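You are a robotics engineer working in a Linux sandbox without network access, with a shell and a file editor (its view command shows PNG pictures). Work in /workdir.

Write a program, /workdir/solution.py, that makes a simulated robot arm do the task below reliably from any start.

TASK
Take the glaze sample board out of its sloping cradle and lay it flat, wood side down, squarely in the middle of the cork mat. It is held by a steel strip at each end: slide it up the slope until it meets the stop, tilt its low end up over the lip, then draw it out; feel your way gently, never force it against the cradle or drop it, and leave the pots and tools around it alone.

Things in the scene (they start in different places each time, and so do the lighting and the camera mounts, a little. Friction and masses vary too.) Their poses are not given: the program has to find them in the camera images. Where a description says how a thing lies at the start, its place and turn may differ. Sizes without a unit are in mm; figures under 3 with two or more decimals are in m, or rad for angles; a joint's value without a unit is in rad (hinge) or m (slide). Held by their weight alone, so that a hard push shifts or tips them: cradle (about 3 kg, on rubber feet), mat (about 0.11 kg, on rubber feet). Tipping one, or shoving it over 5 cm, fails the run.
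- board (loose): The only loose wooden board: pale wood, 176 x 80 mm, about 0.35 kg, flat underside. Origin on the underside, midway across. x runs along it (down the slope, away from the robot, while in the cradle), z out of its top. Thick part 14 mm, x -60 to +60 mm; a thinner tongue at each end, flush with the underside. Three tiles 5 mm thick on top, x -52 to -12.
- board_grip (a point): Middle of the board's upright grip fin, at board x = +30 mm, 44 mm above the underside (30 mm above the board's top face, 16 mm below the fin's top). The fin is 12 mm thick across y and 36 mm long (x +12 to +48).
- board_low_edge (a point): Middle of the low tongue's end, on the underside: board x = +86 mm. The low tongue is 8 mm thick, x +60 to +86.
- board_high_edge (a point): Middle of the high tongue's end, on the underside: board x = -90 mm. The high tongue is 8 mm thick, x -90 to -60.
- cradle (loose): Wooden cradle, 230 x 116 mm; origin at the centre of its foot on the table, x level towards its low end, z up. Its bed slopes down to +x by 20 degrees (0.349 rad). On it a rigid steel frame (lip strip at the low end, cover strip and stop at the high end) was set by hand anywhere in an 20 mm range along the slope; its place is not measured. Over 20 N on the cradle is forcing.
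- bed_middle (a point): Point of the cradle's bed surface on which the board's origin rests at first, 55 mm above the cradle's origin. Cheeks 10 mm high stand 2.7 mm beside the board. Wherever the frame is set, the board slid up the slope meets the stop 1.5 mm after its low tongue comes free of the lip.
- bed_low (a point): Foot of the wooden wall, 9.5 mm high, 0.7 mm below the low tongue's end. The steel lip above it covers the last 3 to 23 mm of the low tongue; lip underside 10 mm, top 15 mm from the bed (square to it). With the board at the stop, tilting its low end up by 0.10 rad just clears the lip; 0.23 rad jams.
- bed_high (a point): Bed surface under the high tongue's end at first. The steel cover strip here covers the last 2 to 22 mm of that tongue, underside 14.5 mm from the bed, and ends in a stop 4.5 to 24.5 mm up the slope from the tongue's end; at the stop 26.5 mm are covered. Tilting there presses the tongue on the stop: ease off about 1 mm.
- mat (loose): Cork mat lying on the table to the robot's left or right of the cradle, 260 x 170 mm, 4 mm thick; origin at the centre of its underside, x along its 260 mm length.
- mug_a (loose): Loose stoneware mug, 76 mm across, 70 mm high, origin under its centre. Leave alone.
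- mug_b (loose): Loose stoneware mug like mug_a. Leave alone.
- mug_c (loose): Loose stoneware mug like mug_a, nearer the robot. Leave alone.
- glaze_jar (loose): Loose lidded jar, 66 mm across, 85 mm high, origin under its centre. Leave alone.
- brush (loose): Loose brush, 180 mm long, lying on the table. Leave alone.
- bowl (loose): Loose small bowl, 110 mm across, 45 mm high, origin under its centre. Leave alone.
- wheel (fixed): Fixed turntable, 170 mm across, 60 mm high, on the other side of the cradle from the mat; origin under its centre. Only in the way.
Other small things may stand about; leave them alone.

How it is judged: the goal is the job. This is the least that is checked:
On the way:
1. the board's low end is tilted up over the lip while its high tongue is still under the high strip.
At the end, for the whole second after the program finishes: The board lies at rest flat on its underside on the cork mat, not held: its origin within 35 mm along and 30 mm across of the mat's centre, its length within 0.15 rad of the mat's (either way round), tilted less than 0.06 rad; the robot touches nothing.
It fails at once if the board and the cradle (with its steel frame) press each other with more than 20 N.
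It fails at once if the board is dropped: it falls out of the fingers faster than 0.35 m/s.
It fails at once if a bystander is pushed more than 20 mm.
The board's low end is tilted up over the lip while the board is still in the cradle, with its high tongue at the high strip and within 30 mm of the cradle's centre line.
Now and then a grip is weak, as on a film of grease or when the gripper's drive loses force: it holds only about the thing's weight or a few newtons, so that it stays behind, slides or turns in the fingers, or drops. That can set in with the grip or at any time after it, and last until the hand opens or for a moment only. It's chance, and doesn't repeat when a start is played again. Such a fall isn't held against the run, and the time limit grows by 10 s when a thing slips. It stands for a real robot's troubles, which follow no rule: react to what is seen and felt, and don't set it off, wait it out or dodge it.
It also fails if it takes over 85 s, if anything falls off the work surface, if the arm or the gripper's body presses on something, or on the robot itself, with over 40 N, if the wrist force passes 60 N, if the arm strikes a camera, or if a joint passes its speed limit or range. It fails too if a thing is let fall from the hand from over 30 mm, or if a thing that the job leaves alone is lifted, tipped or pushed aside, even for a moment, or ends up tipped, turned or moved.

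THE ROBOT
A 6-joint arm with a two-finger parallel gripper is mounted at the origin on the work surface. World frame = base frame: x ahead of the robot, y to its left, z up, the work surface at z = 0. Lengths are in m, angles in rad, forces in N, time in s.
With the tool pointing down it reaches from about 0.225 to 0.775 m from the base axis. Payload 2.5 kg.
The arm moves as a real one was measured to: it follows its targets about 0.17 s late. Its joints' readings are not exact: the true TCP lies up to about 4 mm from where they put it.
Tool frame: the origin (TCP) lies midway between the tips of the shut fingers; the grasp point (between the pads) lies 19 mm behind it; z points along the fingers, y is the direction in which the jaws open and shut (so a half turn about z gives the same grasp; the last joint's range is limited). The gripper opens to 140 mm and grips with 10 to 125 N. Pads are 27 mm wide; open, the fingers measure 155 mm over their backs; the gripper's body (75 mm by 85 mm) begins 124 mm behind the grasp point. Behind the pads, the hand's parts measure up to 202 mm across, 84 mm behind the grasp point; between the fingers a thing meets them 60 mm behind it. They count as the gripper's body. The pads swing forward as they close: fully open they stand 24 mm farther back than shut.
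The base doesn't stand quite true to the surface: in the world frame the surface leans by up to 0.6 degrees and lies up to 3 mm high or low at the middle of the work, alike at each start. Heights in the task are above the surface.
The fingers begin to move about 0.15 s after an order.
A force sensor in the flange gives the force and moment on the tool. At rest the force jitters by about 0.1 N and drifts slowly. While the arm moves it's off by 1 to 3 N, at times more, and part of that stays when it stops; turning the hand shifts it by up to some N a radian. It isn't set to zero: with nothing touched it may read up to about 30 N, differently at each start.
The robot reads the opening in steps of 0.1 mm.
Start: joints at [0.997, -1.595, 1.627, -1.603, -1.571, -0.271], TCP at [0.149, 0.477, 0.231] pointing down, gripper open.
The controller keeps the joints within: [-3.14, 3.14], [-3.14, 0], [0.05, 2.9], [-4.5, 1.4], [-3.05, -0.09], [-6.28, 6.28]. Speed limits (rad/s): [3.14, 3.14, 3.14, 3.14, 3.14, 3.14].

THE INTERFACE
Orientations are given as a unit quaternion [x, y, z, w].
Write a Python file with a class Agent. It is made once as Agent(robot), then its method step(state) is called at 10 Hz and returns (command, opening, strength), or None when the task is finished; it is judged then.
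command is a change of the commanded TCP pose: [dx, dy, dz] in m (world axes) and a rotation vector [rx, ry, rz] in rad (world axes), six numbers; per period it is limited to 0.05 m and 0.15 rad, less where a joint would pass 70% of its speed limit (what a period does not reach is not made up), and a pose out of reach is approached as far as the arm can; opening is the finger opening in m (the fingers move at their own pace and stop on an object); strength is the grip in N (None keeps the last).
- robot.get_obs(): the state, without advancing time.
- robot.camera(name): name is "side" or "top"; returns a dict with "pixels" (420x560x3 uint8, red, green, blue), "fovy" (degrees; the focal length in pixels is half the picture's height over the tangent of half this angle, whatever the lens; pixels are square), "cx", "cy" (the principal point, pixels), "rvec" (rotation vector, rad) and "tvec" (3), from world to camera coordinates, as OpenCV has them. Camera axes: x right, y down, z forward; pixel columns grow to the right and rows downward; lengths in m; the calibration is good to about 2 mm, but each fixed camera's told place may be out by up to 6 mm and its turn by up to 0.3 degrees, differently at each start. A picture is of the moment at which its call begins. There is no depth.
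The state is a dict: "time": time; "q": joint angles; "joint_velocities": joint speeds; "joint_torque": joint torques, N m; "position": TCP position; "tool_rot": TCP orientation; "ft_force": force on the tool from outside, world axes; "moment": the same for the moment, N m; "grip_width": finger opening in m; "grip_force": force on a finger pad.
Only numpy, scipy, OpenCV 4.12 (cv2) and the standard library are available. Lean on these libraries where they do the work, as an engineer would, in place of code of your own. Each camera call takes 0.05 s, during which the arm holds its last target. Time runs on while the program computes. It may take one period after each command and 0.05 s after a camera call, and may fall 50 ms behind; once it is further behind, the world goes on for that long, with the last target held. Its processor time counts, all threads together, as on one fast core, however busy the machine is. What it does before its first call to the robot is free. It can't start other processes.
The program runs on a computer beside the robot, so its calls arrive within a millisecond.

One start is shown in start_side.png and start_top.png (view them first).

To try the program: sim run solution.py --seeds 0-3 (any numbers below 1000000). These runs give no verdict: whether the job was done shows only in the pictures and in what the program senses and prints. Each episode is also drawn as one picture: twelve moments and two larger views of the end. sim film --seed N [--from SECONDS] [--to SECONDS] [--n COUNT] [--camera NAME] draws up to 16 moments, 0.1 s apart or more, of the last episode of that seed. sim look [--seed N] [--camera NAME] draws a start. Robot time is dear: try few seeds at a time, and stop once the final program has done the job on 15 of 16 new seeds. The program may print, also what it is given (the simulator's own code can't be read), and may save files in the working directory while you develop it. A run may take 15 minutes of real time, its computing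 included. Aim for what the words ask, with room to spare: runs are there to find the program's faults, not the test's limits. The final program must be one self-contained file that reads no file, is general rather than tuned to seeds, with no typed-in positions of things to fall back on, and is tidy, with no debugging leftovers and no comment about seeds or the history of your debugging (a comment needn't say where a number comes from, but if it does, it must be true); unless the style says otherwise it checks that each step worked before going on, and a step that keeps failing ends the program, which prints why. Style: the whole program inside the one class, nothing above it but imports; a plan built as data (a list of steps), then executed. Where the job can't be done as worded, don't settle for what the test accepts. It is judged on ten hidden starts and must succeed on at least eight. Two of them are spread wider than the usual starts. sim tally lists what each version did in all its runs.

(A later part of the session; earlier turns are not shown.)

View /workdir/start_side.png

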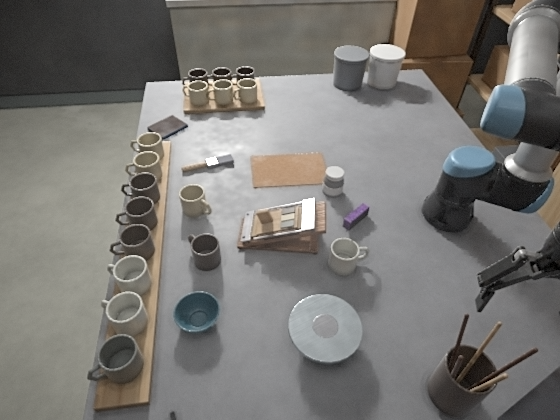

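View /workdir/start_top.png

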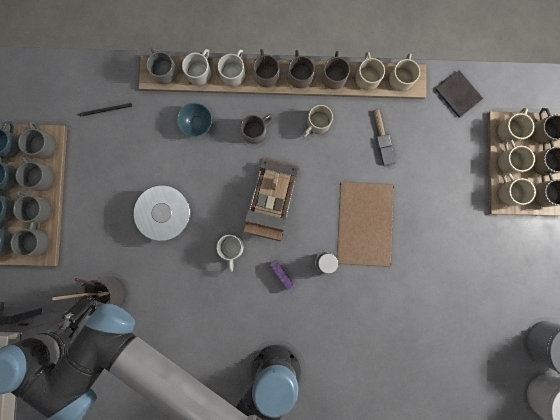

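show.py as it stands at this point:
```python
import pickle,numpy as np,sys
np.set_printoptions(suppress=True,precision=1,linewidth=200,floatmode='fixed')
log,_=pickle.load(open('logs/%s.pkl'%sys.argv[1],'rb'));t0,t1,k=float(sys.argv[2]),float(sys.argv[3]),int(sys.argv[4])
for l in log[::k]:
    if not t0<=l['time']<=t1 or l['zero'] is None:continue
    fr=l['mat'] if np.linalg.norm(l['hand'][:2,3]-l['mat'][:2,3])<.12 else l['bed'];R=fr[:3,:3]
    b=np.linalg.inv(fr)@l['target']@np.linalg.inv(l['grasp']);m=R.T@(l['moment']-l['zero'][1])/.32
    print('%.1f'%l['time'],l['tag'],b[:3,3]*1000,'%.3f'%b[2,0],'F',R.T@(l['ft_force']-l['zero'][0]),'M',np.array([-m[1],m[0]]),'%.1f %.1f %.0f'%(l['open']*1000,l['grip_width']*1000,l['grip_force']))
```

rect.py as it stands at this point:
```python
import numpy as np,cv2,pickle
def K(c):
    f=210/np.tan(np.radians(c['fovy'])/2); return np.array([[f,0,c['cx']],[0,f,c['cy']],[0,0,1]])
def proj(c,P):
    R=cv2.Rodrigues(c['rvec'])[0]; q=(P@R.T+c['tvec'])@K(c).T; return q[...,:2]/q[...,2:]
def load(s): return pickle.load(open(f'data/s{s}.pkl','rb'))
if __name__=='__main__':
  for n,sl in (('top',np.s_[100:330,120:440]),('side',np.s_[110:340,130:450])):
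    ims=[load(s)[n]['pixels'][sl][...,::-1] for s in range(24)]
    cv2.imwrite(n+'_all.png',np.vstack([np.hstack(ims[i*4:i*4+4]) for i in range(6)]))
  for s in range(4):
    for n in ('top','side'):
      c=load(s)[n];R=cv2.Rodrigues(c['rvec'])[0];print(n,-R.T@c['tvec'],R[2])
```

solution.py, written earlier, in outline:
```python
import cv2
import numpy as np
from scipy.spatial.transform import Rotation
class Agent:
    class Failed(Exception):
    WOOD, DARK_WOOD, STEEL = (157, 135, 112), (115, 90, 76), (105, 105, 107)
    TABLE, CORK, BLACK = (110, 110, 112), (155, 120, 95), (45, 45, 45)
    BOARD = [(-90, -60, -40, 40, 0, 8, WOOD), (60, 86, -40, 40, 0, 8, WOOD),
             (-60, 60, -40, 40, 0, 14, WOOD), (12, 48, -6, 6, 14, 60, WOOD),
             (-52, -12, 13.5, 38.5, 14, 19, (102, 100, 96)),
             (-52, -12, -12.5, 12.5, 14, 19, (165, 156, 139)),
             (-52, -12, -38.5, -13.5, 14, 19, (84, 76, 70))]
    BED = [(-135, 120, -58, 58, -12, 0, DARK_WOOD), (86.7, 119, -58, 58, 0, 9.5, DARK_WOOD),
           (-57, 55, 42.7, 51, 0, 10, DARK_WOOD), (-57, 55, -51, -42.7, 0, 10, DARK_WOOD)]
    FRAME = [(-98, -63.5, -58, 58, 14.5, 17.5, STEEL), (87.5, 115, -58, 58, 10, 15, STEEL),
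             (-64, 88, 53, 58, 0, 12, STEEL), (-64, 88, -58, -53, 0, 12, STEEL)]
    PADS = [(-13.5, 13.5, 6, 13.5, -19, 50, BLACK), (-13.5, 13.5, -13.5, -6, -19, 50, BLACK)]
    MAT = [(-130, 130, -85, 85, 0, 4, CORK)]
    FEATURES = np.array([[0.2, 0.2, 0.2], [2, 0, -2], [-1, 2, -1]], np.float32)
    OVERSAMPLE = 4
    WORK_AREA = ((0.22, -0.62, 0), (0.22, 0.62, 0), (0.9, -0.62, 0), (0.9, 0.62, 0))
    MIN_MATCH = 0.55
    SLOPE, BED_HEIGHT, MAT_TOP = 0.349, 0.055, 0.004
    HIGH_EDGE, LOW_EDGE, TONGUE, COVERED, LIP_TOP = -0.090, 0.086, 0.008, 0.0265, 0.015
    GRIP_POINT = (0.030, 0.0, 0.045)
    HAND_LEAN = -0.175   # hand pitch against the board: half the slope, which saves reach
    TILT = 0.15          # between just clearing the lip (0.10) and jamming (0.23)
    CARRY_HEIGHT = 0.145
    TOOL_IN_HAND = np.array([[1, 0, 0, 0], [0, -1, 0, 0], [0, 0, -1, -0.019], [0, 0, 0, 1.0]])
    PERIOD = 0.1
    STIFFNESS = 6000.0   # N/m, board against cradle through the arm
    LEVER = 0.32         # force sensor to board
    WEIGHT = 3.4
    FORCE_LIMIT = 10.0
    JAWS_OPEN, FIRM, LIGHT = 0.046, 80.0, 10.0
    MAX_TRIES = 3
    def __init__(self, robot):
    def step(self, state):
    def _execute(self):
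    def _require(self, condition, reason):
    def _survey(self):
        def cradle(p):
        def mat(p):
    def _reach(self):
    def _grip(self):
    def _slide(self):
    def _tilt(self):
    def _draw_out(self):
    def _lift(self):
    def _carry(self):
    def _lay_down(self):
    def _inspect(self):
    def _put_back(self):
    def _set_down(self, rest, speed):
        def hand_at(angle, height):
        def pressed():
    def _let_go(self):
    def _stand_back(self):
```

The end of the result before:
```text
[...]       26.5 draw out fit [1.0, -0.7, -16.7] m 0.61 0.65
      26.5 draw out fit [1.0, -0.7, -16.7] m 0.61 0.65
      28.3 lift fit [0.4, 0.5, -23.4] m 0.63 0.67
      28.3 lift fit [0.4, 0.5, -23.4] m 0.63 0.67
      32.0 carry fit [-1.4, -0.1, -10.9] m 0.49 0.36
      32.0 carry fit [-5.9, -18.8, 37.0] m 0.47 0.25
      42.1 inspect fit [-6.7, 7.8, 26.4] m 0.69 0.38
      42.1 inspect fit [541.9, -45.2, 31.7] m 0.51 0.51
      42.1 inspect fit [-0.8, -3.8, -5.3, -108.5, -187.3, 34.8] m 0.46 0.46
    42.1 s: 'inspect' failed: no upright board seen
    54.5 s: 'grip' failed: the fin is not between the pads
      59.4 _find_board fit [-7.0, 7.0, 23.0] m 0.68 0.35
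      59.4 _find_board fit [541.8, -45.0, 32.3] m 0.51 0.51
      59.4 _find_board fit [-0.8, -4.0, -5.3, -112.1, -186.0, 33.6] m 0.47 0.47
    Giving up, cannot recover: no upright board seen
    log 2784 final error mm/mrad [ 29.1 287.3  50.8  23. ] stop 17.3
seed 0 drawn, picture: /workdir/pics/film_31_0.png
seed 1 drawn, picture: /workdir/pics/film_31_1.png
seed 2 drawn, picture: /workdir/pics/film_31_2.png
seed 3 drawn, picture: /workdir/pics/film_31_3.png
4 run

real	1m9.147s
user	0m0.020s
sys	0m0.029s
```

```bash
cd /workdir; python3 - <<'E'
import pickle,numpy as np,cv2
rows=[]
for k in (3235,674,247,2784):
    log,sh=pickle.load(open(f'logs/{k}.pkl','rb'))
    im=[c['pixels'] for t,g,n,c,h in sh if g=='inspect']
    rows.append(np.hstack([cv2.resize(x,None,fx=2.2,fy=2.2,interpolation=cv2.INTER_CUBIC) for x in (im[0][120:300,110:450],im[1][130:310,140:480] if k in(247,2784) else im[1][190:370,140:480])]))
cv2.imwrite('z.png',np.vstack(rows)[...,::-1])
E
python3 show.py 3235 9 37 2
```

View /workdir/z.png

```text
9.1 grip [ 0.0 -0.0  0.0] 0.000 F [-0.1  0.4  0.2] M [-0.0  0.0] 32.0 34.0 0
9.3 grip [ 0.0 -0.0  0.0] 0.000 F [ 0.1  0.1 -0.1] M [-0.0 -0.0] 30.0 32.0 0
9.5 grip [ 0.0 -0.0  0.0] 0.000 F [-0.0  0.1 -0.2] M [-0.0 -0.0] 28.0 30.0 0
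9.7 grip [ 0.0 -0.0  0.0] 0.000 F [-0.7  0.3 -0.2] M [-0.1 -0.0] 26.0 28.1 0
9.9 grip [ 0.0 -0.0  0.0] 0.000 F [ 0.2  0.1 -0.1] M [-0.0  0.0] 24.0 26.1 0
10.1 grip [ 0.0 -0.0  0.0] 0.000 F [-0.4  0.2  0.0] M [-0.0 -0.0] 22.0 24.0 0
10.3 grip [ 0.0 -0.0  0.0] 0.000 F [-0.1 -0.0 -0.0] M [-0.0  0.0] 20.0 22.0 0
10.5 grip [ 0.0 -0.0  0.0] 0.000 F [-0.1  0.6  0.3] M [-0.1  0.6] 18.0 20.0 0
10.7 grip [0.0 1.0 0.0] 0.000 F [0.2 1.1 0.8] M [0.7 1.4] 16.0 18.0 1
10.9 grip [0.0 2.0 0.0] 0.000 F [0.1 0.5 0.3] M [0.5 0.7] 14.0 16.1 0
11.1 grip [0.0 3.0 0.0] 0.000 F [-1.5  0.4 -0.3] M [-0.1  0.7] 12.0 14.1 0
11.3 grip [0.0 3.5 0.0] 0.000 F [-0.9 -0.0 -1.1] M [-0.2 -0.3] 0.0 12.1 3
11.5 grip [0.0 3.3 0.0] 0.000 F [-0.6 -2.0 -1.0] M [ 0.2 -2.2] 0.0 11.7 10
11.7 grip [0.0 3.2 0.0] 0.000 F [-0.7 -1.8 -0.8] M [ 0.1 -2.1] 0.0 11.7 10
11.9 grip [0.0 3.1 0.0] 0.000 F [-0.5  0.2  1.0] M [ 0.2 -0.5] 0.0 9.7 79
12.1 grip [0.0 3.1 0.0] 0.000 F [-0.6  0.2  0.9] M [ 0.1 -0.0] 0.0 9.7 78
12.3 grip [0.0 3.1 0.0] 0.000 F [-0.5  0.0  1.0] M [0.0 0.0] 0.0 9.7 78
12.5 grip [0.0 3.1 0.0] 0.000 F [-0.6  0.1  0.9] M [0.1 0.0] 0.0 9.7 78
12.7 slide [ 0.2 -0.2 -0.1] 0.000 F [0.0 0.0 0.0] M [-0.0  0.0] 0.0 9.7 78
13.1 slide [ 0.2 -0.2  0.5] 0.000 F [ 0.8  0.0 -1.1] M [ 0.3 -0.1] 0.0 9.7 78
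13.3 slide [ 0.2 -0.2  0.8] 0.000 F [ 1.2 -0.6 -4.2] M [ 0.7 -0.5] 0.0 9.7 78
13.5 slide [ 0.2 -0.2  0.8] 0.000 F [ 0.8 -0.1 -5.5] M [ 0.6 -0.1] 0.0 9.7 78
13.7 slide [ 0.2 -0.2  0.8] 0.000 F [ 0.9 -0.3 -5.2] M [ 0.6 -0.1] 0.0 9.7 78
13.9 slide [-1.0 -0.2  0.8] 0.000 F [ 0.0 -0.1 -0.0] M [ 0.1 -0.1] 0.0 9.7 78
14.1 slide [-2.2 -0.2  0.8] 0.000 F [ 0.1  0.4 -0.0] M [ 0.1 -0.0] 0.0 9.7 78
14.3 slide [-3.4 -0.2  0.8] 0.000 F [-0.4 -0.1  0.0] M [ 0.1 -0.1] 0.0 9.7 78
14.5 slide [-4.6 -0.2  0.8] 0.000 F [ 0.4 -0.3  0.3] M [ 0.1 -0.1] 0.0 9.7 78
14.7 slide [-5.8 -0.2  0.8] 0.000 F [ 0.5 -0.3  0.1] M [ 0.1 -0.1] 0.0 9.7 78
14.9 slide [-6.6 -0.2  0.8] 0.000 F [ 0.6  0.1 -0.3] M [ 0.2 -0.1] 0.0 9.7 78
15.1 slide [-7.0 -0.2  0.8] 0.000 F [ 0.5  0.1 -0.0] M [ 0.2 -0.1] 0.0 9.7 78
15.3 slide [-7.5 -0.2  0.8] 0.000 F [ 0.5 -0.3  0.3] M [ 0.1 -0.1] 0.0 9.7 78
15.5 slide [-7.9 -0.2  0.8] 0.000 F [ 0.5 -0.4 -0.1] M [ 0.1 -0.1] 0.0 9.7 78
15.7 slide [-8.3 -0.2  0.8] 0.000 F [ 0.8 -0.4 -0.2] M [ 0.1 -0.1] 0.0 9.7 78
15.9 slide [-8.8 -0.2  0.8] 0.000 F [0.7 0.2 0.0] M [ 0.2 -0.1] 0.0 9.7 78
16.1 slide [-9.2 -0.2  0.8] 0.000 F [ 1.0 -0.2 -0.2] M [ 0.2 -0.1] 0.0 9.7 78
16.3 slide [-9.7 -0.2  0.8] 0.000 F [ 0.5 -0.3  0.3] M [ 0.2 -0.0] 0.0 9.7 78
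16.5 slide [-10.1  -0.2   0.8] 0.000 F [ 0.3  0.2 -0.0] M [ 0.2 -0.0] 0.0 9.7 78
16.7 slide [-10.5  -0.2   0.8] 0.000 F [1.1 0.4 0.1] M [ 0.5 -0.0] 0.0 9.7 78
16.9 slide [-11.0  -0.2   0.8] 0.000 F [3.7 0.7 0.5] M [3.1 0.2] 0.0 9.7 78
17.1 slide [-11.0  -0.2   0.8] 0.000 F [5.9 0.5 1.0] M [5.5 0.4] 0.0 9.7 78
17.3 slide [-11.0  -0.2   0.8] 0.000 F [6.5 0.9 1.1] M [6.1 0.5] 0.0 9.7 78
17.5 slide [-10.0  -0.2   0.8] 0.000 F [5.4 0.2 1.1] M [5.2 0.6] 0.0 9.7 78
17.7 slide [-10.0  -0.2   0.8] 0.000 F [ 1.3  0.2 -0.1] M [1.3 0.4] 0.0 9.7 78
17.9 tilt [-10.0  -0.2   1.3] 0.005 F [ 0.9  0.1 -0.3] M [0.7 0.3] 0.0 9.7 78
18.4 tilt [-9.9 -0.2  2.2] 0.015 F [ 0.9 -0.4 -0.6] M [ 0.4 -0.1] 0.0 9.7 78
18.6 tilt [-9.9 -0.2  3.1] 0.025 F [0.6 0.0 0.4] M [ 0.2 -0.1] 0.0 9.7 78
18.8 tilt [-9.8 -0.2  4.0] 0.035 F [ 0.3 -0.0 -0.4] M [-0.1 -0.1] 0.0 9.7 78
18.9 tilt [-9.8 -0.2  4.9] 0.045 F [ 1.0 -0.3 -0.3] M [-0.2 -0.1] 0.0 9.7 78
19.1 tilt [-9.7 -0.2  5.8] 0.055 F [ 1.0 -0.4  0.2] M [-0.3 -0.1] 0.0 9.7 78
19.4 tilt [-9.7 -0.2  6.7] 0.065 F [ 0.4  0.0 -0.7] M [-0.4 -0.1] 0.0 9.7 78
19.6 tilt [-9.7 -0.2  7.6] 0.075 F [ 0.8  0.2 -0.2] M [-0.5  0.0] 0.0 9.7 78
19.8 tilt [-9.7 -0.2  8.5] 0.085 F [0.3 0.3 0.4] M [-0.6 -0.0] 0.0 9.7 78
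19.9 tilt [-9.7 -0.2  9.4] 0.095 F [-0.1 -0.1  0.5] M [-0.8 -0.1] 0.0 9.7 78
20.1 tilt [-9.7 -0.2 10.3] 0.105 F [0.6 0.0 0.9] M [-0.8 -0.0] 0.0 9.7 78
20.4 tilt [-9.7 -0.2 11.2] 0.115 F [ 0.3 -0.1  0.2] M [-1.0 -0.1] 0.0 9.7 78
20.6 tilt [-9.7 -0.2 12.1] 0.125 F [ 0.9 -0.4  0.1] M [-0.9 -0.1] 0.0 9.7 78
20.8 tilt [-9.8 -0.2 13.0] 0.135 F [0.6 0.0 0.7] M [-1.1 -0.0] 0.0 9.7 78
20.9 tilt [-9.8 -0.2 13.9] 0.144 F [0.3 0.3 0.4] M [-1.3 -0.1] 0.0 9.7 78
21.1 tilt [-9.9 -0.2 14.4] 0.149 F [0.6 0.3 0.7] M [-1.4 -0.0] 0.0 9.7 78
21.4 tilt [-9.9 -0.2 14.4] 0.149 F [-0.1  0.2  0.9] M [-1.5 -0.0] 0.0 9.7 78
21.6 draw out [-9.7 -0.2 14.4] 0.149 F [-0.2  1.0  0.7] M [-1.4 -0.0] 0.0 9.7 78
22.0 draw out [-8.7 -0.2 14.5] 0.149 F [0.3 0.6 1.0] M [-1.5  0.0] 0.0 9.7 78
22.2 draw out [-6.9 -0.2 14.7] 0.149 F [0.1 0.7 0.5] M [-1.5  0.0] 0.0 9.7 78
22.4 draw out [-4.5 -0.2 14.9] 0.149 F [0.4 0.7 1.4] M [-1.5  0.0] 0.0 9.7 78
22.6 draw out [-2.1 -0.2 15.2] 0.149 F [-0.1 -0.2  0.7] M [-1.4 -0.0] 0.0 9.7 78
22.8 draw out [ 0.3 -0.2 15.4] 0.149 F [0.5 1.2 0.6] M [-1.4  0.0] 0.0 9.7 78
23.0 draw out [ 2.7 -0.2 15.7] 0.149 F [-0.5 -0.0  1.2] M [-1.5 -0.1] 0.0 9.7 78
23.2 draw out [ 5.1 -0.2 16.0] 0.149 F [-0.9  0.8  0.9] M [-1.5 -0.1] 0.0 9.7 78
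23.4 draw out [ 7.5 -0.2 16.2] 0.149 F [-0.1  0.1  1.1] M [-1.5 -0.0] 0.0 9.7 78
23.6 draw out [ 9.9 -0.2 16.5] 0.149 F [-0.0 -0.6  0.6] M [-1.5 -0.1] 0.0 9.7 78
23.8 draw out [12.3 -0.2 16.7] 0.149 F [ 0.1 -0.1  1.3] M [-1.5 -0.0] 0.0 9.7 78
24.0 draw out [14.7 -0.2 17.0] 0.149 F [0.1 0.4 0.3] M [-1.5 -0.0] 0.0 9.7 78
24.2 draw out [17.1 -0.2 17.2] 0.149 F [ 0.5 -0.3  1.6] M [-1.4 -0.1] 0.0 9.7 78
24.4 draw out [19.5 -0.2 17.5] 0.149 F [-0.4 -0.6  1.7] M [-1.5 -0.1] 0.0 9.7 78
24.6 draw out [21.9 -0.2 17.7] 0.149 F [-0.0  0.2  1.5] M [-1.5  0.0] 0.0 9.7 78
24.8 draw out [23.1 -0.2 17.8] 0.149 F [-0.4  0.6  0.5] M [-1.5 -0.0] 0.0 9.7 78
25.0 draw out [23.1 -0.2 17.8] 0.149 F [-0.1  0.0  0.7] M [-1.5 -0.0] 0.0 9.7 78
25.2 lift [23.1 -0.2 18.4] 0.149 F [0.0 0.0 0.0] M [-0.0  0.0] 0.0 9.7 78
25.6 lift [22.4 -0.2 22.5] 0.149 F [ 0.1 -0.2  0.0] M [ 0.0 -0.0] 0.0 9.7 78
25.9 lift [21.5 -0.2 29.0] 0.149 F [-0.1 -0.2  0.0] M [-0.0 -0.1] 0.0 9.7 78
26.1 lift [20.4 -0.2 36.3] 0.149 F [ 0.1 -0.1  0.6] M [0.1 0.0] 0.0 9.7 78
26.2 lift [19.4 -0.2 42.9] 0.149 F [ 0.4 -0.3 -0.1] M [ 0.0 -0.0] 0.0 9.7 78
26.4 lift [18.8 -0.2 46.9] 0.149 F [ 0.3 -0.5 -0.2] M [ 0.1 -0.0] 0.0 9.7 78
26.6 lift [18.7 -0.2 47.5] 0.149 F [ 0.3 -0.3 -0.3] M [ 0.0 -0.1] 0.0 9.7 78
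26.9 lift [18.7 -0.2 47.5] 0.149 F [-0.1 -0.3 -0.4] M [ 0.1 -0.1] 0.0 9.7 78
27.1 carry [17.6 -0.2 50.4] 0.164 F [ 0.1 -0.5 -0.4] M [ 0.1 -0.1] 0.0 9.7 78
27.5 carry [11.3 -0.2 67.3] 0.247 F [ 0.8  0.2 -0.1] M [ 0.2 -0.0] 0.0 9.7 78
27.7 carry [ 5.2 -0.2 84.5] 0.328 F [ 0.7 -0.3 -1.3] M [-0.7 -0.1] 0.0 9.7 78
27.9 carry [ 4.1  1.9 87.6] 0.342 F [-0.4  0.2  0.9] M [-1.8  0.1] 0.0 9.7 78
28.1 carry [ 3.7 17.3 88.1] 0.342 F [ 0.7 -1.0  1.5] M [-2.0 -0.3] 0.0 9.7 78
28.3 carry [ 3.0 45.2 88.9] 0.342 F [-0.6 -0.7  1.4] M [-2.0 -0.3] 0.0 9.7 78
28.5 carry [ 2.1 82.4 90.1] 0.342 F [-0.5 -1.4  1.3] M [-1.9 -0.2] 0.0 9.7 78
28.7 carry [  1.0 125.8  91.5] 0.342 F [ 0.2 -0.5  1.7] M [-2.0 -0.1] 0.0 9.7 78
28.9 carry [ -0.1 172.3  93.0] 0.342 F [-1.5 -1.6  1.0] M [-2.1 -0.2] 0.0 9.7 78
29.1 carry [ -1.2 218.8  94.5] 0.342 F [-0.4 -0.5  1.9] M [-2.1 -0.1] 0.0 9.7 78
29.3 carry [ -2.3 262.2  95.8] 0.342 F [-1.0 -0.9  0.3] M [-2.1  0.0] 0.0 9.7 78
29.5 carry [  1.1 -45.3 143.3] 0.000 F [0.8 0.0 1.2] M [-2.0  0.0] 0.0 9.7 78
29.7 carry [  0.4 -17.5 144.3] 0.000 F [0.4 0.4 0.4] M [-2.0  0.2] 0.0 9.7 78
29.9 carry [  0.1  -2.1 144.9] 0.000 F [0.7 0.3 1.0] M [-2.1  0.3] 0.0 9.7 78
30.1 carry [ -0.0   0.0 140.6] 0.000 F [ 0.9 -0.3  1.3] M [-2.0  0.4] 0.0 9.7 78
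30.3 carry [ -0.0   0.0 115.0] 0.000 F [1.0 0.2 2.8] M [-2.0  0.1] 0.0 9.7 78
30.5 carry [-0.0  0.0 89.4] 0.000 F [0.6 0.2 2.3] M [-2.0  0.1] 0.0 9.7 78
30.7 carry [-0.0  0.0 85.0] -0.000 F [-0.0 -0.1  1.6] M [-2.1  0.0] 0.0 9.7 78
30.9 carry [-0.0  0.0 85.0] -0.000 F [ 0.2 -0.4  2.1] M [-2.0 -0.0] 0.0 9.7 78
31.1 lay down [-0.0  0.0 84.1] -0.000 F [0.0 0.0 0.0] M [-0.0  0.0] 0.0 9.7 78
31.5 lay down [-0.0  0.0 77.4] -0.000 F [0.3 0.2 0.4] M [ 0.0 -0.0] 0.0 9.7 78
31.7 lay down [-0.0  0.0 66.1] -0.000 F [0.6 0.3 0.0] M [ 0.0 -0.1] 0.0 9.7 78
31.9 lay down [-0.0  0.0 52.1] -0.000 F [0.3 0.6 0.0] M [-0.0  0.0] 0.0 9.7 78
32.1 lay down [-0.0  0.0 37.7] -0.000 F [0.6 0.4 0.3] M [-0.0 -0.0] 0.0 9.7 78
32.3 lay down [-0.0  0.0 24.8] -0.000 F [ 0.1  0.3 -0.6] M [-0.0  0.0] 0.0 9.7 78
32.5 lay down [-0.0  0.0 15.5] -0.000 F [0.1 0.4 0.2] M [-0.1 -0.0] 0.0 9.7 78
32.7 lay down [-0.0  0.0 12.0] -0.000 F [ 0.0 -0.0  0.0] M [-0.1 -0.0] 0.0 9.7 78
32.9 lay down [-0.0  0.0 12.0] -0.000 F [-0.5  0.3 -0.2] M [-0.1  0.0] 0.0 9.7 78
33.1 lay down [-0.0  0.0 12.0] -0.000 F [-0.1  0.6  0.5] M [-0.1  0.1] 0.0 9.7 78
33.3 lay down [-0.0  0.0 11.7] -0.000 F [ 0.3 -0.0 -0.0] M [0.0 0.1] 0.0 9.7 78
33.5 lay down [-0.0  0.0 11.0] -0.000 F [ 0.1 -0.0  0.0] M [0.1 0.0] 0.0 9.7 78
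33.7 lay down [-0.0  0.0 10.0] -0.000 F [ 0.4 -0.0 -0.0] M [ 0.0 -0.0] 0.0 9.7 78
33.9 lay down [-0.0  0.0  8.7] -0.000 F [ 0.3 -0.3 -0.1] M [0.1 0.0] 0.0 9.7 78
34.1 lay down [-0.0  0.0  7.2] -0.000 F [ 0.2 -0.0 -0.2] M [0.0 0.0] 0.0 9.7 78
34.3 lay down [-0.0  0.0  5.6] -0.000 F [ 0.6 -0.5 -0.2] M [ 0.1 -0.0] 0.0 9.7 78
34.5 lay down [-0.0  0.0  4.1] -0.000 F [ 0.6 -0.4 -0.2] M [ 0.1 -0.0] 0.0 9.7 78
34.7 lay down [-0.0  0.0  2.7] -0.000 F [0.6 0.1 0.5] M [0.1 0.0] 0.0 9.7 78
34.9 lay down [-0.0  0.0  1.5] -0.000 F [0.7 0.3 0.5] M [ 0.1 -0.0] 0.0 9.7 78
35.1 lay down [-0.0  0.0  0.6] -0.000 F [ 0.8 -0.3 -0.5] M [ 0.1 -0.0] 0.0 9.7 78
35.3 lay down [-0.0  0.0  0.1] -0.000 F [ 0.2 -0.2 -0.7] M [ 0.1 -0.0] 0.0 9.7 78
35.5 lay down [-0.0  0.0  0.0] -0.000 F [ 0.1 -0.1 -1.0] M [ 0.1 -0.1] 0.0 9.7 78
35.7 lay down [-0.0  0.0  0.0] -0.000 F [ 0.5 -0.9 -0.6] M [ 0.1 -0.1] 0.0 9.7 78
35.9 lay down [-0.0  0.0 -0.4] -0.000 F [ 0.3 -0.8 -1.0] M [ 0.1 -0.0] 0.0 9.7 78
36.1 lay down [-0.0  0.0 -1.2] -0.000 F [ 0.5 -0.6 -0.5] M [ 0.1 -0.1] 0.0 9.7 78
36.3 lay down [-0.0  0.0 -2.0] -0.000 F [ 1.0 -0.2 -0.2] M [ 0.1 -0.0] 0.0 9.7 78
36.5 lay down [-0.0  0.0 -2.8] -0.000 F [ 1.0 -0.2 -0.6] M [ 0.1 -0.0] 0.0 9.7 78
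36.7 lay down [-0.0  0.0 -3.6] -0.000 F [-1.0 -0.6  3.9] M [-1.3 -0.4] 0.0 9.7 78
36.9 inspect [-0.0  0.0 -3.6] -0.000 F [-7.4 -1.8 11.8] M [-5.6 -1.6] 12.0 9.8 78
```

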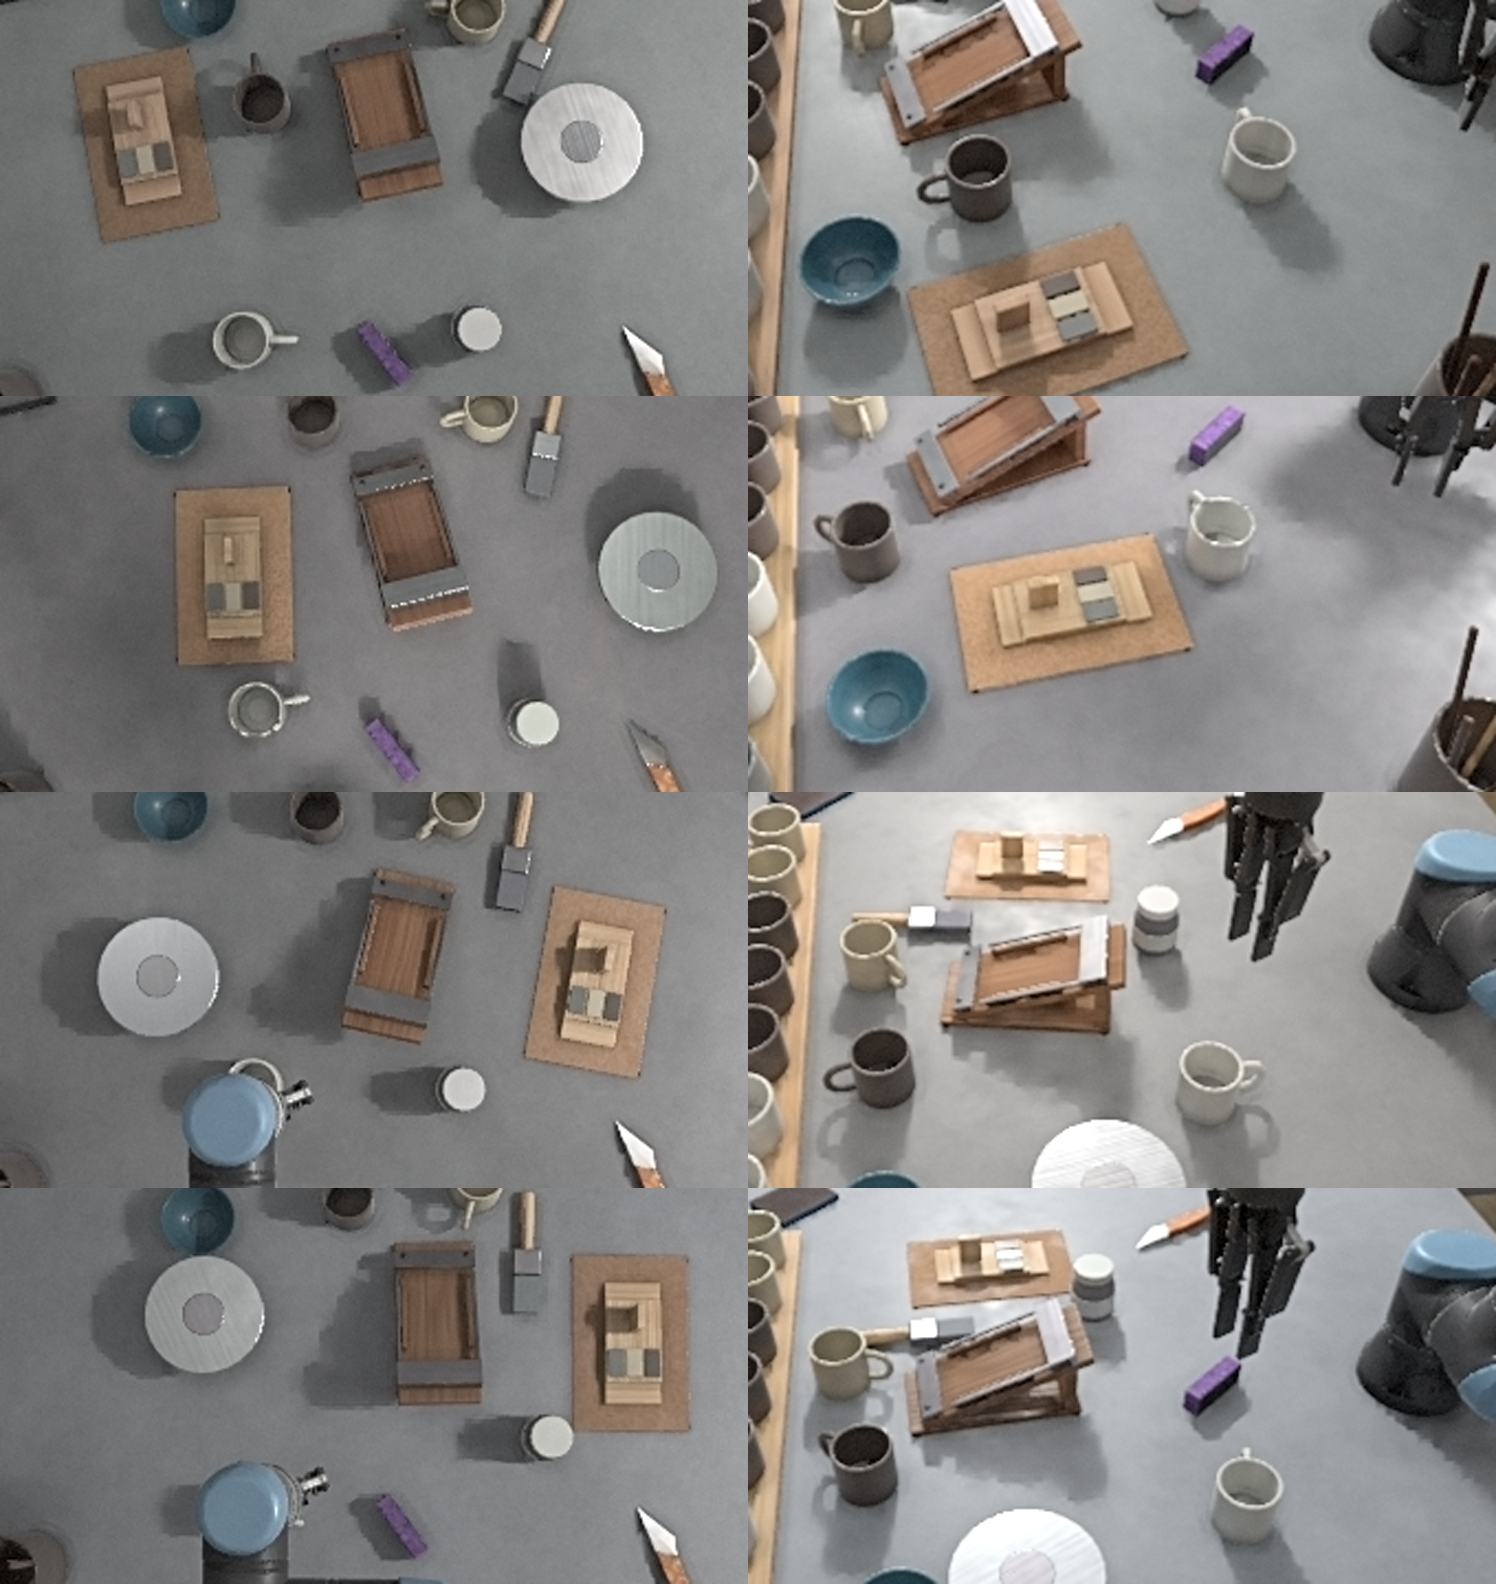

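```bash
cd /workdir; python3 show.py 3235 36.5 38 1; python3 show.py 2784 34.5 37.5 2; cat > tfind.py <<'E'
from solution import *
import pickle,glob,time
np.set_printoptions(suppress=True,precision=2,linewidth=200,floatmode='fixed')
class R:
    def camera(s,n):return s.d[n]
for lw in (.2,.35,.5):
 for mg in (0,1):
  Agent.FEATURES[0]=lw;out=[]
  for k in (3235,674,247,2784):
    log,sh=pickle.load(open(f'logs/{k}.pkl','rb'));r=R();a=Agent(r)
    r.d={n:c for t,g,n,c,h in sh if g=='inspect'};mat=log[350]['mat'];v=a._view('top')
    c=a._project(v,mat[:3,3]);yaw0=a._yaw(mat);pos=neg=0
    for yaw in yaw0+np.arange(0,6.28,.13):
        parts=[('board',a._pose((.56,0,0),yaw))];w=a._window(v,parts,2);lab=a._centres(a._draw(v,parts,w))
        m=(lab>0).astype('u1')
        if mg:m=cv2.erode(m,np.ones((3,3),'u1'))
        S=np.nan_to_num(cv2.matchTemplate(v['image'][90:330,60:500],a._palette(parts)[lab],cv2.TM_CCOEFF_NORMED,mask=m),posinf=0)
        o=(c-(a._project(v,[.56,0,0])-w[0])-(60,90)).astype(int)
        pos=max(pos,S[o[1]-5:o[1]+6,o[0]-5:o[0]+6].max());S[max(o[1]-12,0):o[1]+13,o[0]-12:o[0]+13]=0;neg=max(neg,S.max())
    out.append((pos,neg))
  print(lw,mg,np.array(out).ravel())
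E
python3 tfind.py
python3 - <<'E'
import pickle,numpy as np,cv2
from solution import Agent
rows=[]
for k in (3235,674,247,2784):
    log,sh=pickle.load(open(f'/workdir/logs/{k}.pkl','rb'));row=[]
    for tag in ('grip','tilt','carry'):
        t,g,n,c,h=[x for x in sh if x[1]==tag][0]
        class R: camera=staticmethod(lambda n:c)
        a=Agent(R);u=a._project(a._view('side'),h[:3,3]).astype(int)
        row.append(cv2.resize(c['pixels'][u[1]-32:u[1]+32,u[0]-32:u[0]+58],None,fx=6,fy=6,interpolation=cv2.INTER_CUBIC))
    rows.append(np.hstack(row))
cv2.imwrite('/workdir/z.png',np.vstack(rows)[...,::-1])
E
```

View /workdir/z.png

```text
36.6 lay down [-0.0  0.0 -3.2] -0.000 F [ 0.6 -0.1  0.2] M [ 0.2 -0.0] 0.0 9.7 78
36.7 lay down [-0.0  0.0 -3.6] -0.000 F [-1.0 -0.6  3.9] M [-1.3 -0.4] 0.0 9.7 78
36.8 inspect [-0.0  0.0 -3.6] -0.000 F [-4.5 -1.0  8.4] M [-3.7 -1.1] 11.5 9.8 78
36.9 inspect [-0.0  0.0 -3.6] -0.000 F [-7.4 -1.8 11.8] M [-5.6 -1.6] 12.0 9.8 78
37.0 inspect [-0.0  0.0 -3.6] -0.000 F [-4.1 -0.7 10.1] M [-3.3 -1.0] 12.5 11.6 16
37.1 inspect [-0.0  0.0 -3.6] -0.000 F [-0.9 -0.7  5.4] M [-0.5 -0.8] 14.0 12.0 2
37.2 inspect [-0.0  0.0 -3.6] -0.000 F [ 0.3 -0.4  3.0] M [0.3 0.0] 20.0 12.4 0
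37.3 inspect [-0.0  0.0 -3.6] -0.000 F [ 0.2 -0.5  3.1] M [ 0.3 -0.0] 32.0 14.0 0
37.4 inspect [-0.0  0.0 -3.6] -0.000 F [ 0.6 -0.6  3.3] M [ 0.3 -0.0] 32.0 19.7 0
37.5 inspect [-0.0  0.0 -3.6] -0.000 F [ 0.7 -0.5  3.1] M [ 0.2 -0.0] 32.0 29.7 0
37.6 inspect [-0.3  0.0 -1.9] -0.000 F [ 0.2 -0.5  3.2] M [ 0.3 -0.0] 32.0 32.0 0
37.7 inspect [-1.1  0.0  2.5] -0.000 F [ 0.2 -0.6  3.2] M [ 0.3 -0.1] 32.0 32.0 0
37.8 inspect [-2.3 -0.0  9.2] -0.000 F [ 0.1 -0.7  2.8] M [ 0.3 -0.0] 32.0 32.0 0
37.9 inspect [-3.7 -0.0 17.2] -0.000 F [ 0.5 -0.3  2.2] M [ 0.3 -0.0] 32.0 32.0 0
38.0 inspect [-5.2  0.0 25.9] -0.000 F [ 1.1 -0.6  1.4] M [ 0.3 -0.0] 32.0 32.0 0
34.6 lay down [-0.0 -0.0  9.1] -0.000 F [ 0.3 -0.3 -0.0] M [ 0.0 -0.0] 0.0 9.8 78
34.8 lay down [-0.0 -0.0  7.6] -0.000 F [ 0.6 -0.4 -0.1] M [0.0 0.0] 0.0 9.8 78
35.0 lay down [-0.0 -0.0  6.0] -0.000 F [ 0.2 -0.4  0.5] M [ 0.0 -0.0] 0.0 9.8 78
35.2 lay down [-0.0 -0.0  4.4] -0.000 F [ 0.0 -0.4  0.1] M [ 0.0 -0.0] 0.0 9.8 78
35.4 lay down [-0.0 -0.0  2.9] -0.000 F [ 0.2 -0.8  0.7] M [0.0 0.0] 0.0 9.8 78
35.6 lay down [-0.0 -0.0  1.6] -0.000 F [-0.1 -0.4  0.7] M [-0.0  0.0] 0.0 9.8 78
35.8 lay down [-0.3  0.2  1.6] -0.001 F [-3.2  1.8  6.9] M [-2.4  2.3] 0.0 9.8 79
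36.0 lay down [-0.3  0.2  1.6] -0.001 F [-2.1  1.3  6.8] M [-1.6  1.7] 0.0 9.8 77
36.2 lay down [-0.3  0.2  1.6] -0.001 F [-0.9  0.2  5.3] M [-0.4  0.7] 0.0 9.8 77
36.4 lay down [-0.3  0.2  0.8] -0.001 F [-1.7  0.4  6.2] M [-0.7  1.0] 0.0 9.8 77
36.6 inspect [-0.3  0.2  0.8] -0.001 F [-5.7  3.3 13.7] M [-3.6  3.7] 12.0 9.8 78
36.8 inspect [-0.3  0.2  0.8] -0.001 F [-2.4  1.2  8.9] M [-1.2  1.6] 14.0 12.0 3
37.0 inspect [-0.3  0.2  0.8] -0.001 F [ 0.3 -1.1  4.8] M [0.3 0.0] 32.0 14.0 0
37.2 inspect [-0.3  0.2  0.8] -0.001 F [ 0.1 -0.5  4.8] M [0.3 0.1] 32.0 29.7 0
37.4 inspect [-1.3  0.2  7.0] -0.001 F [ 0.3 -0.8  4.7] M [0.3 0.0] 32.0 32.0 0
0.2 0 [0.84 0.75 0.88 0.68 0.76 0.65 0.73 0.64]
0.2 1 [0.87 0.79 0.90 0.71 0.77 0.71 0.76 0.70]
0.35 0 [0.77 0.65 0.85 0.50 0.67 0.55 0.65 0.54]
0.35 1 [0.82 0.69 0.88 0.53 0.69 0.60 0.68 0.59]
0.5 0 [0.72 0.55 0.82 0.48 0.61 0.51 0.59 0.48]
0.5 1 [0.78 0.59 0.86 0.53 0.63 0.55 0.62 0.52]
```

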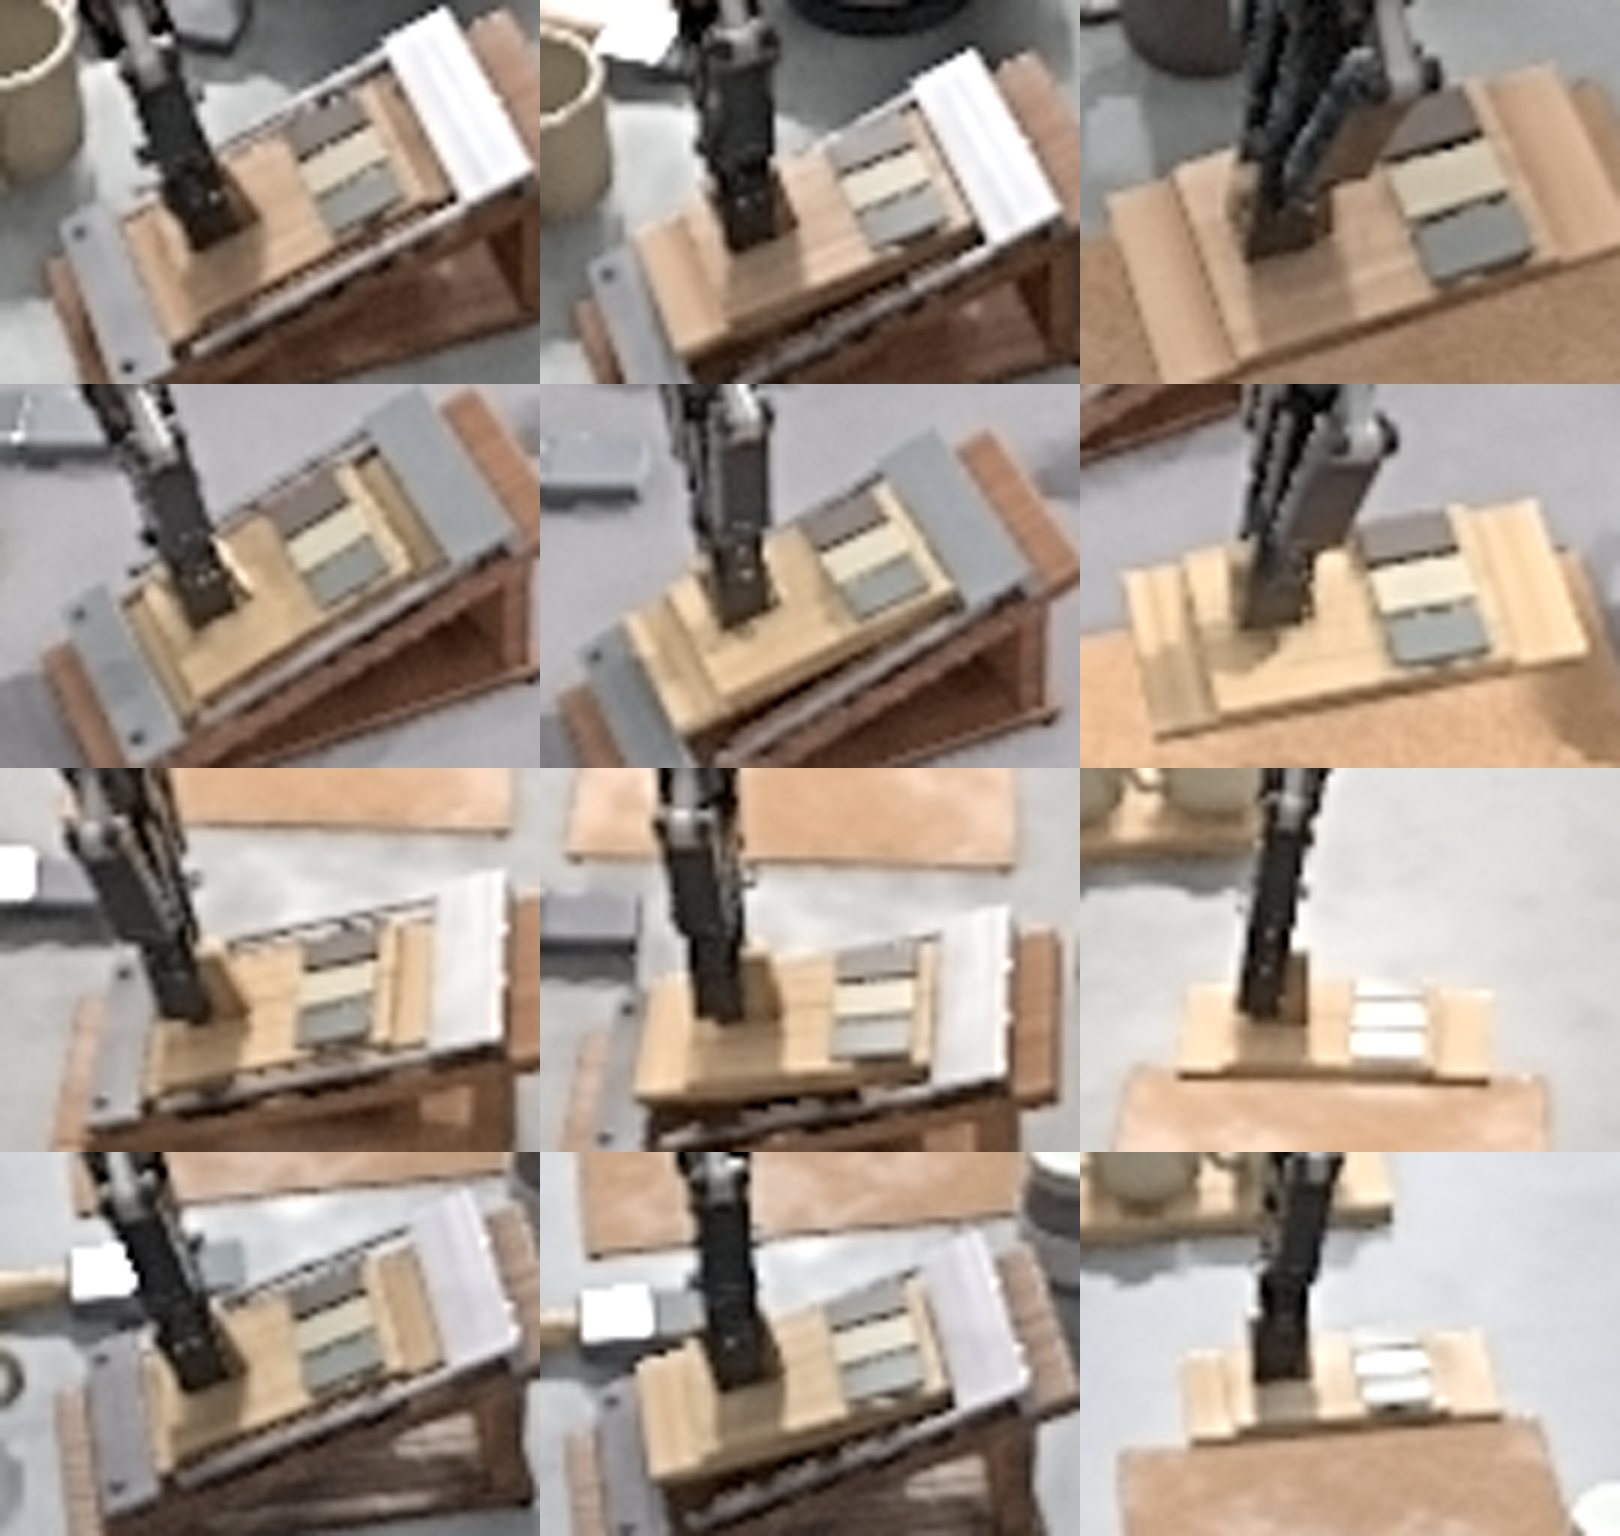

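```bash
cd /workdir; cat > tfind.py <<'E'
from solution import *
import pickle,glob,time
from rect import load
np.set_printoptions(suppress=True,precision=2,linewidth=200,floatmode='fixed')
class R:
    def camera(s,n):return s.d[n]
W=Agent.WOOD;B=Agent.BOARD
for x0,x1 in ((-60,8),(-85,8),(-85,20)):
 for lw in (.2,.35,.5):
  Agent.BOARD=[(x0,x1,-39,39,13.9,14,W)]+B[4:]
  Agent.FEATURES[0]=lw;out=[]
  for k in (3235,674,247,2784):
    log,sh=pickle.load(open(f'logs/{k}.pkl','rb'));r=R();a=Agent(r)
    r.d={n:c for t,g,n,c,h in sh if g=='inspect'};mat=log[350]['mat'];v=a._view('top')
    c=a._project(v,mat[:3,3]);yaw0=a._yaw(mat);pos=neg=flip=0
    for yaw in np.arange(.06,6.28,.13):
        parts=[('board',a._pose((.56,0,0),yaw0+yaw))];w=a._window(v,parts,2);lab=a._centres(a._draw(v,parts,w))
        m=(lab>0).astype('u1')
        S=np.nan_to_num(cv2.matchTemplate(v['image'][90:330,60:500],a._palette(parts)[lab],cv2.TM_CCOEFF_NORMED,mask=m),posinf=0)
        o=(c-(a._project(v,[.56,0,0])-w[0])-(60,90)).astype(int)
        if np.cos(yaw)>0:pos=max(pos,S[o[1]-5:o[1]+6,o[0]-5:o[0]+6].max())
        else: flip=max(flip,S[max(o[1]-30,0):o[1]+31,o[0]-30:o[0]+31].max())
        S[max(o[1]-30,0):o[1]+31,o[0]-30:o[0]+31]=0;neg=max(neg,S.max())
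    out.append((pos,flip,neg))
  print(x0,x1,lw,*np.array(out))
E
python3 tfind.py
```

```text
-60 8 0.2 [0.85 0.79 0.70] [0.86 0.80 0.62] [0.85 0.80 0.69] [0.85 0.82 0.70]
-60 8 0.35 [0.84 0.77 0.57] [0.85 0.80 0.59] [0.85 0.80 0.55] [0.85 0.80 0.55]
-60 8 0.5 [0.83 0.75 0.54] [0.85 0.80 0.59] [0.85 0.80 0.56] [0.84 0.80 0.53]
-85 8 0.2 [0.87 0.82 0.77] [0.88 0.84 0.67] [0.88 0.80 0.75] [0.88 0.80 0.76]
-85 8 0.35 [0.84 0.78 0.64] [0.87 0.82 0.52] [0.86 0.77 0.62] [0.86 0.76 0.64]
-85 8 0.5 [0.83 0.74 0.54] [0.86 0.81 0.52] [0.85 0.74 0.51] [0.85 0.72 0.52]
-85 20 0.2 [0.86 0.83 0.77] [0.88 0.84 0.68] [0.86 0.81 0.69] [0.86 0.81 0.70]
-85 20 0.35 [0.83 0.79 0.66] [0.87 0.83 0.46] [0.83 0.77 0.57] [0.83 0.77 0.58]
-85 20 0.5 [0.80 0.75 0.55] [0.86 0.81 0.52] [0.81 0.74 0.50] [0.81 0.73 0.47]
```

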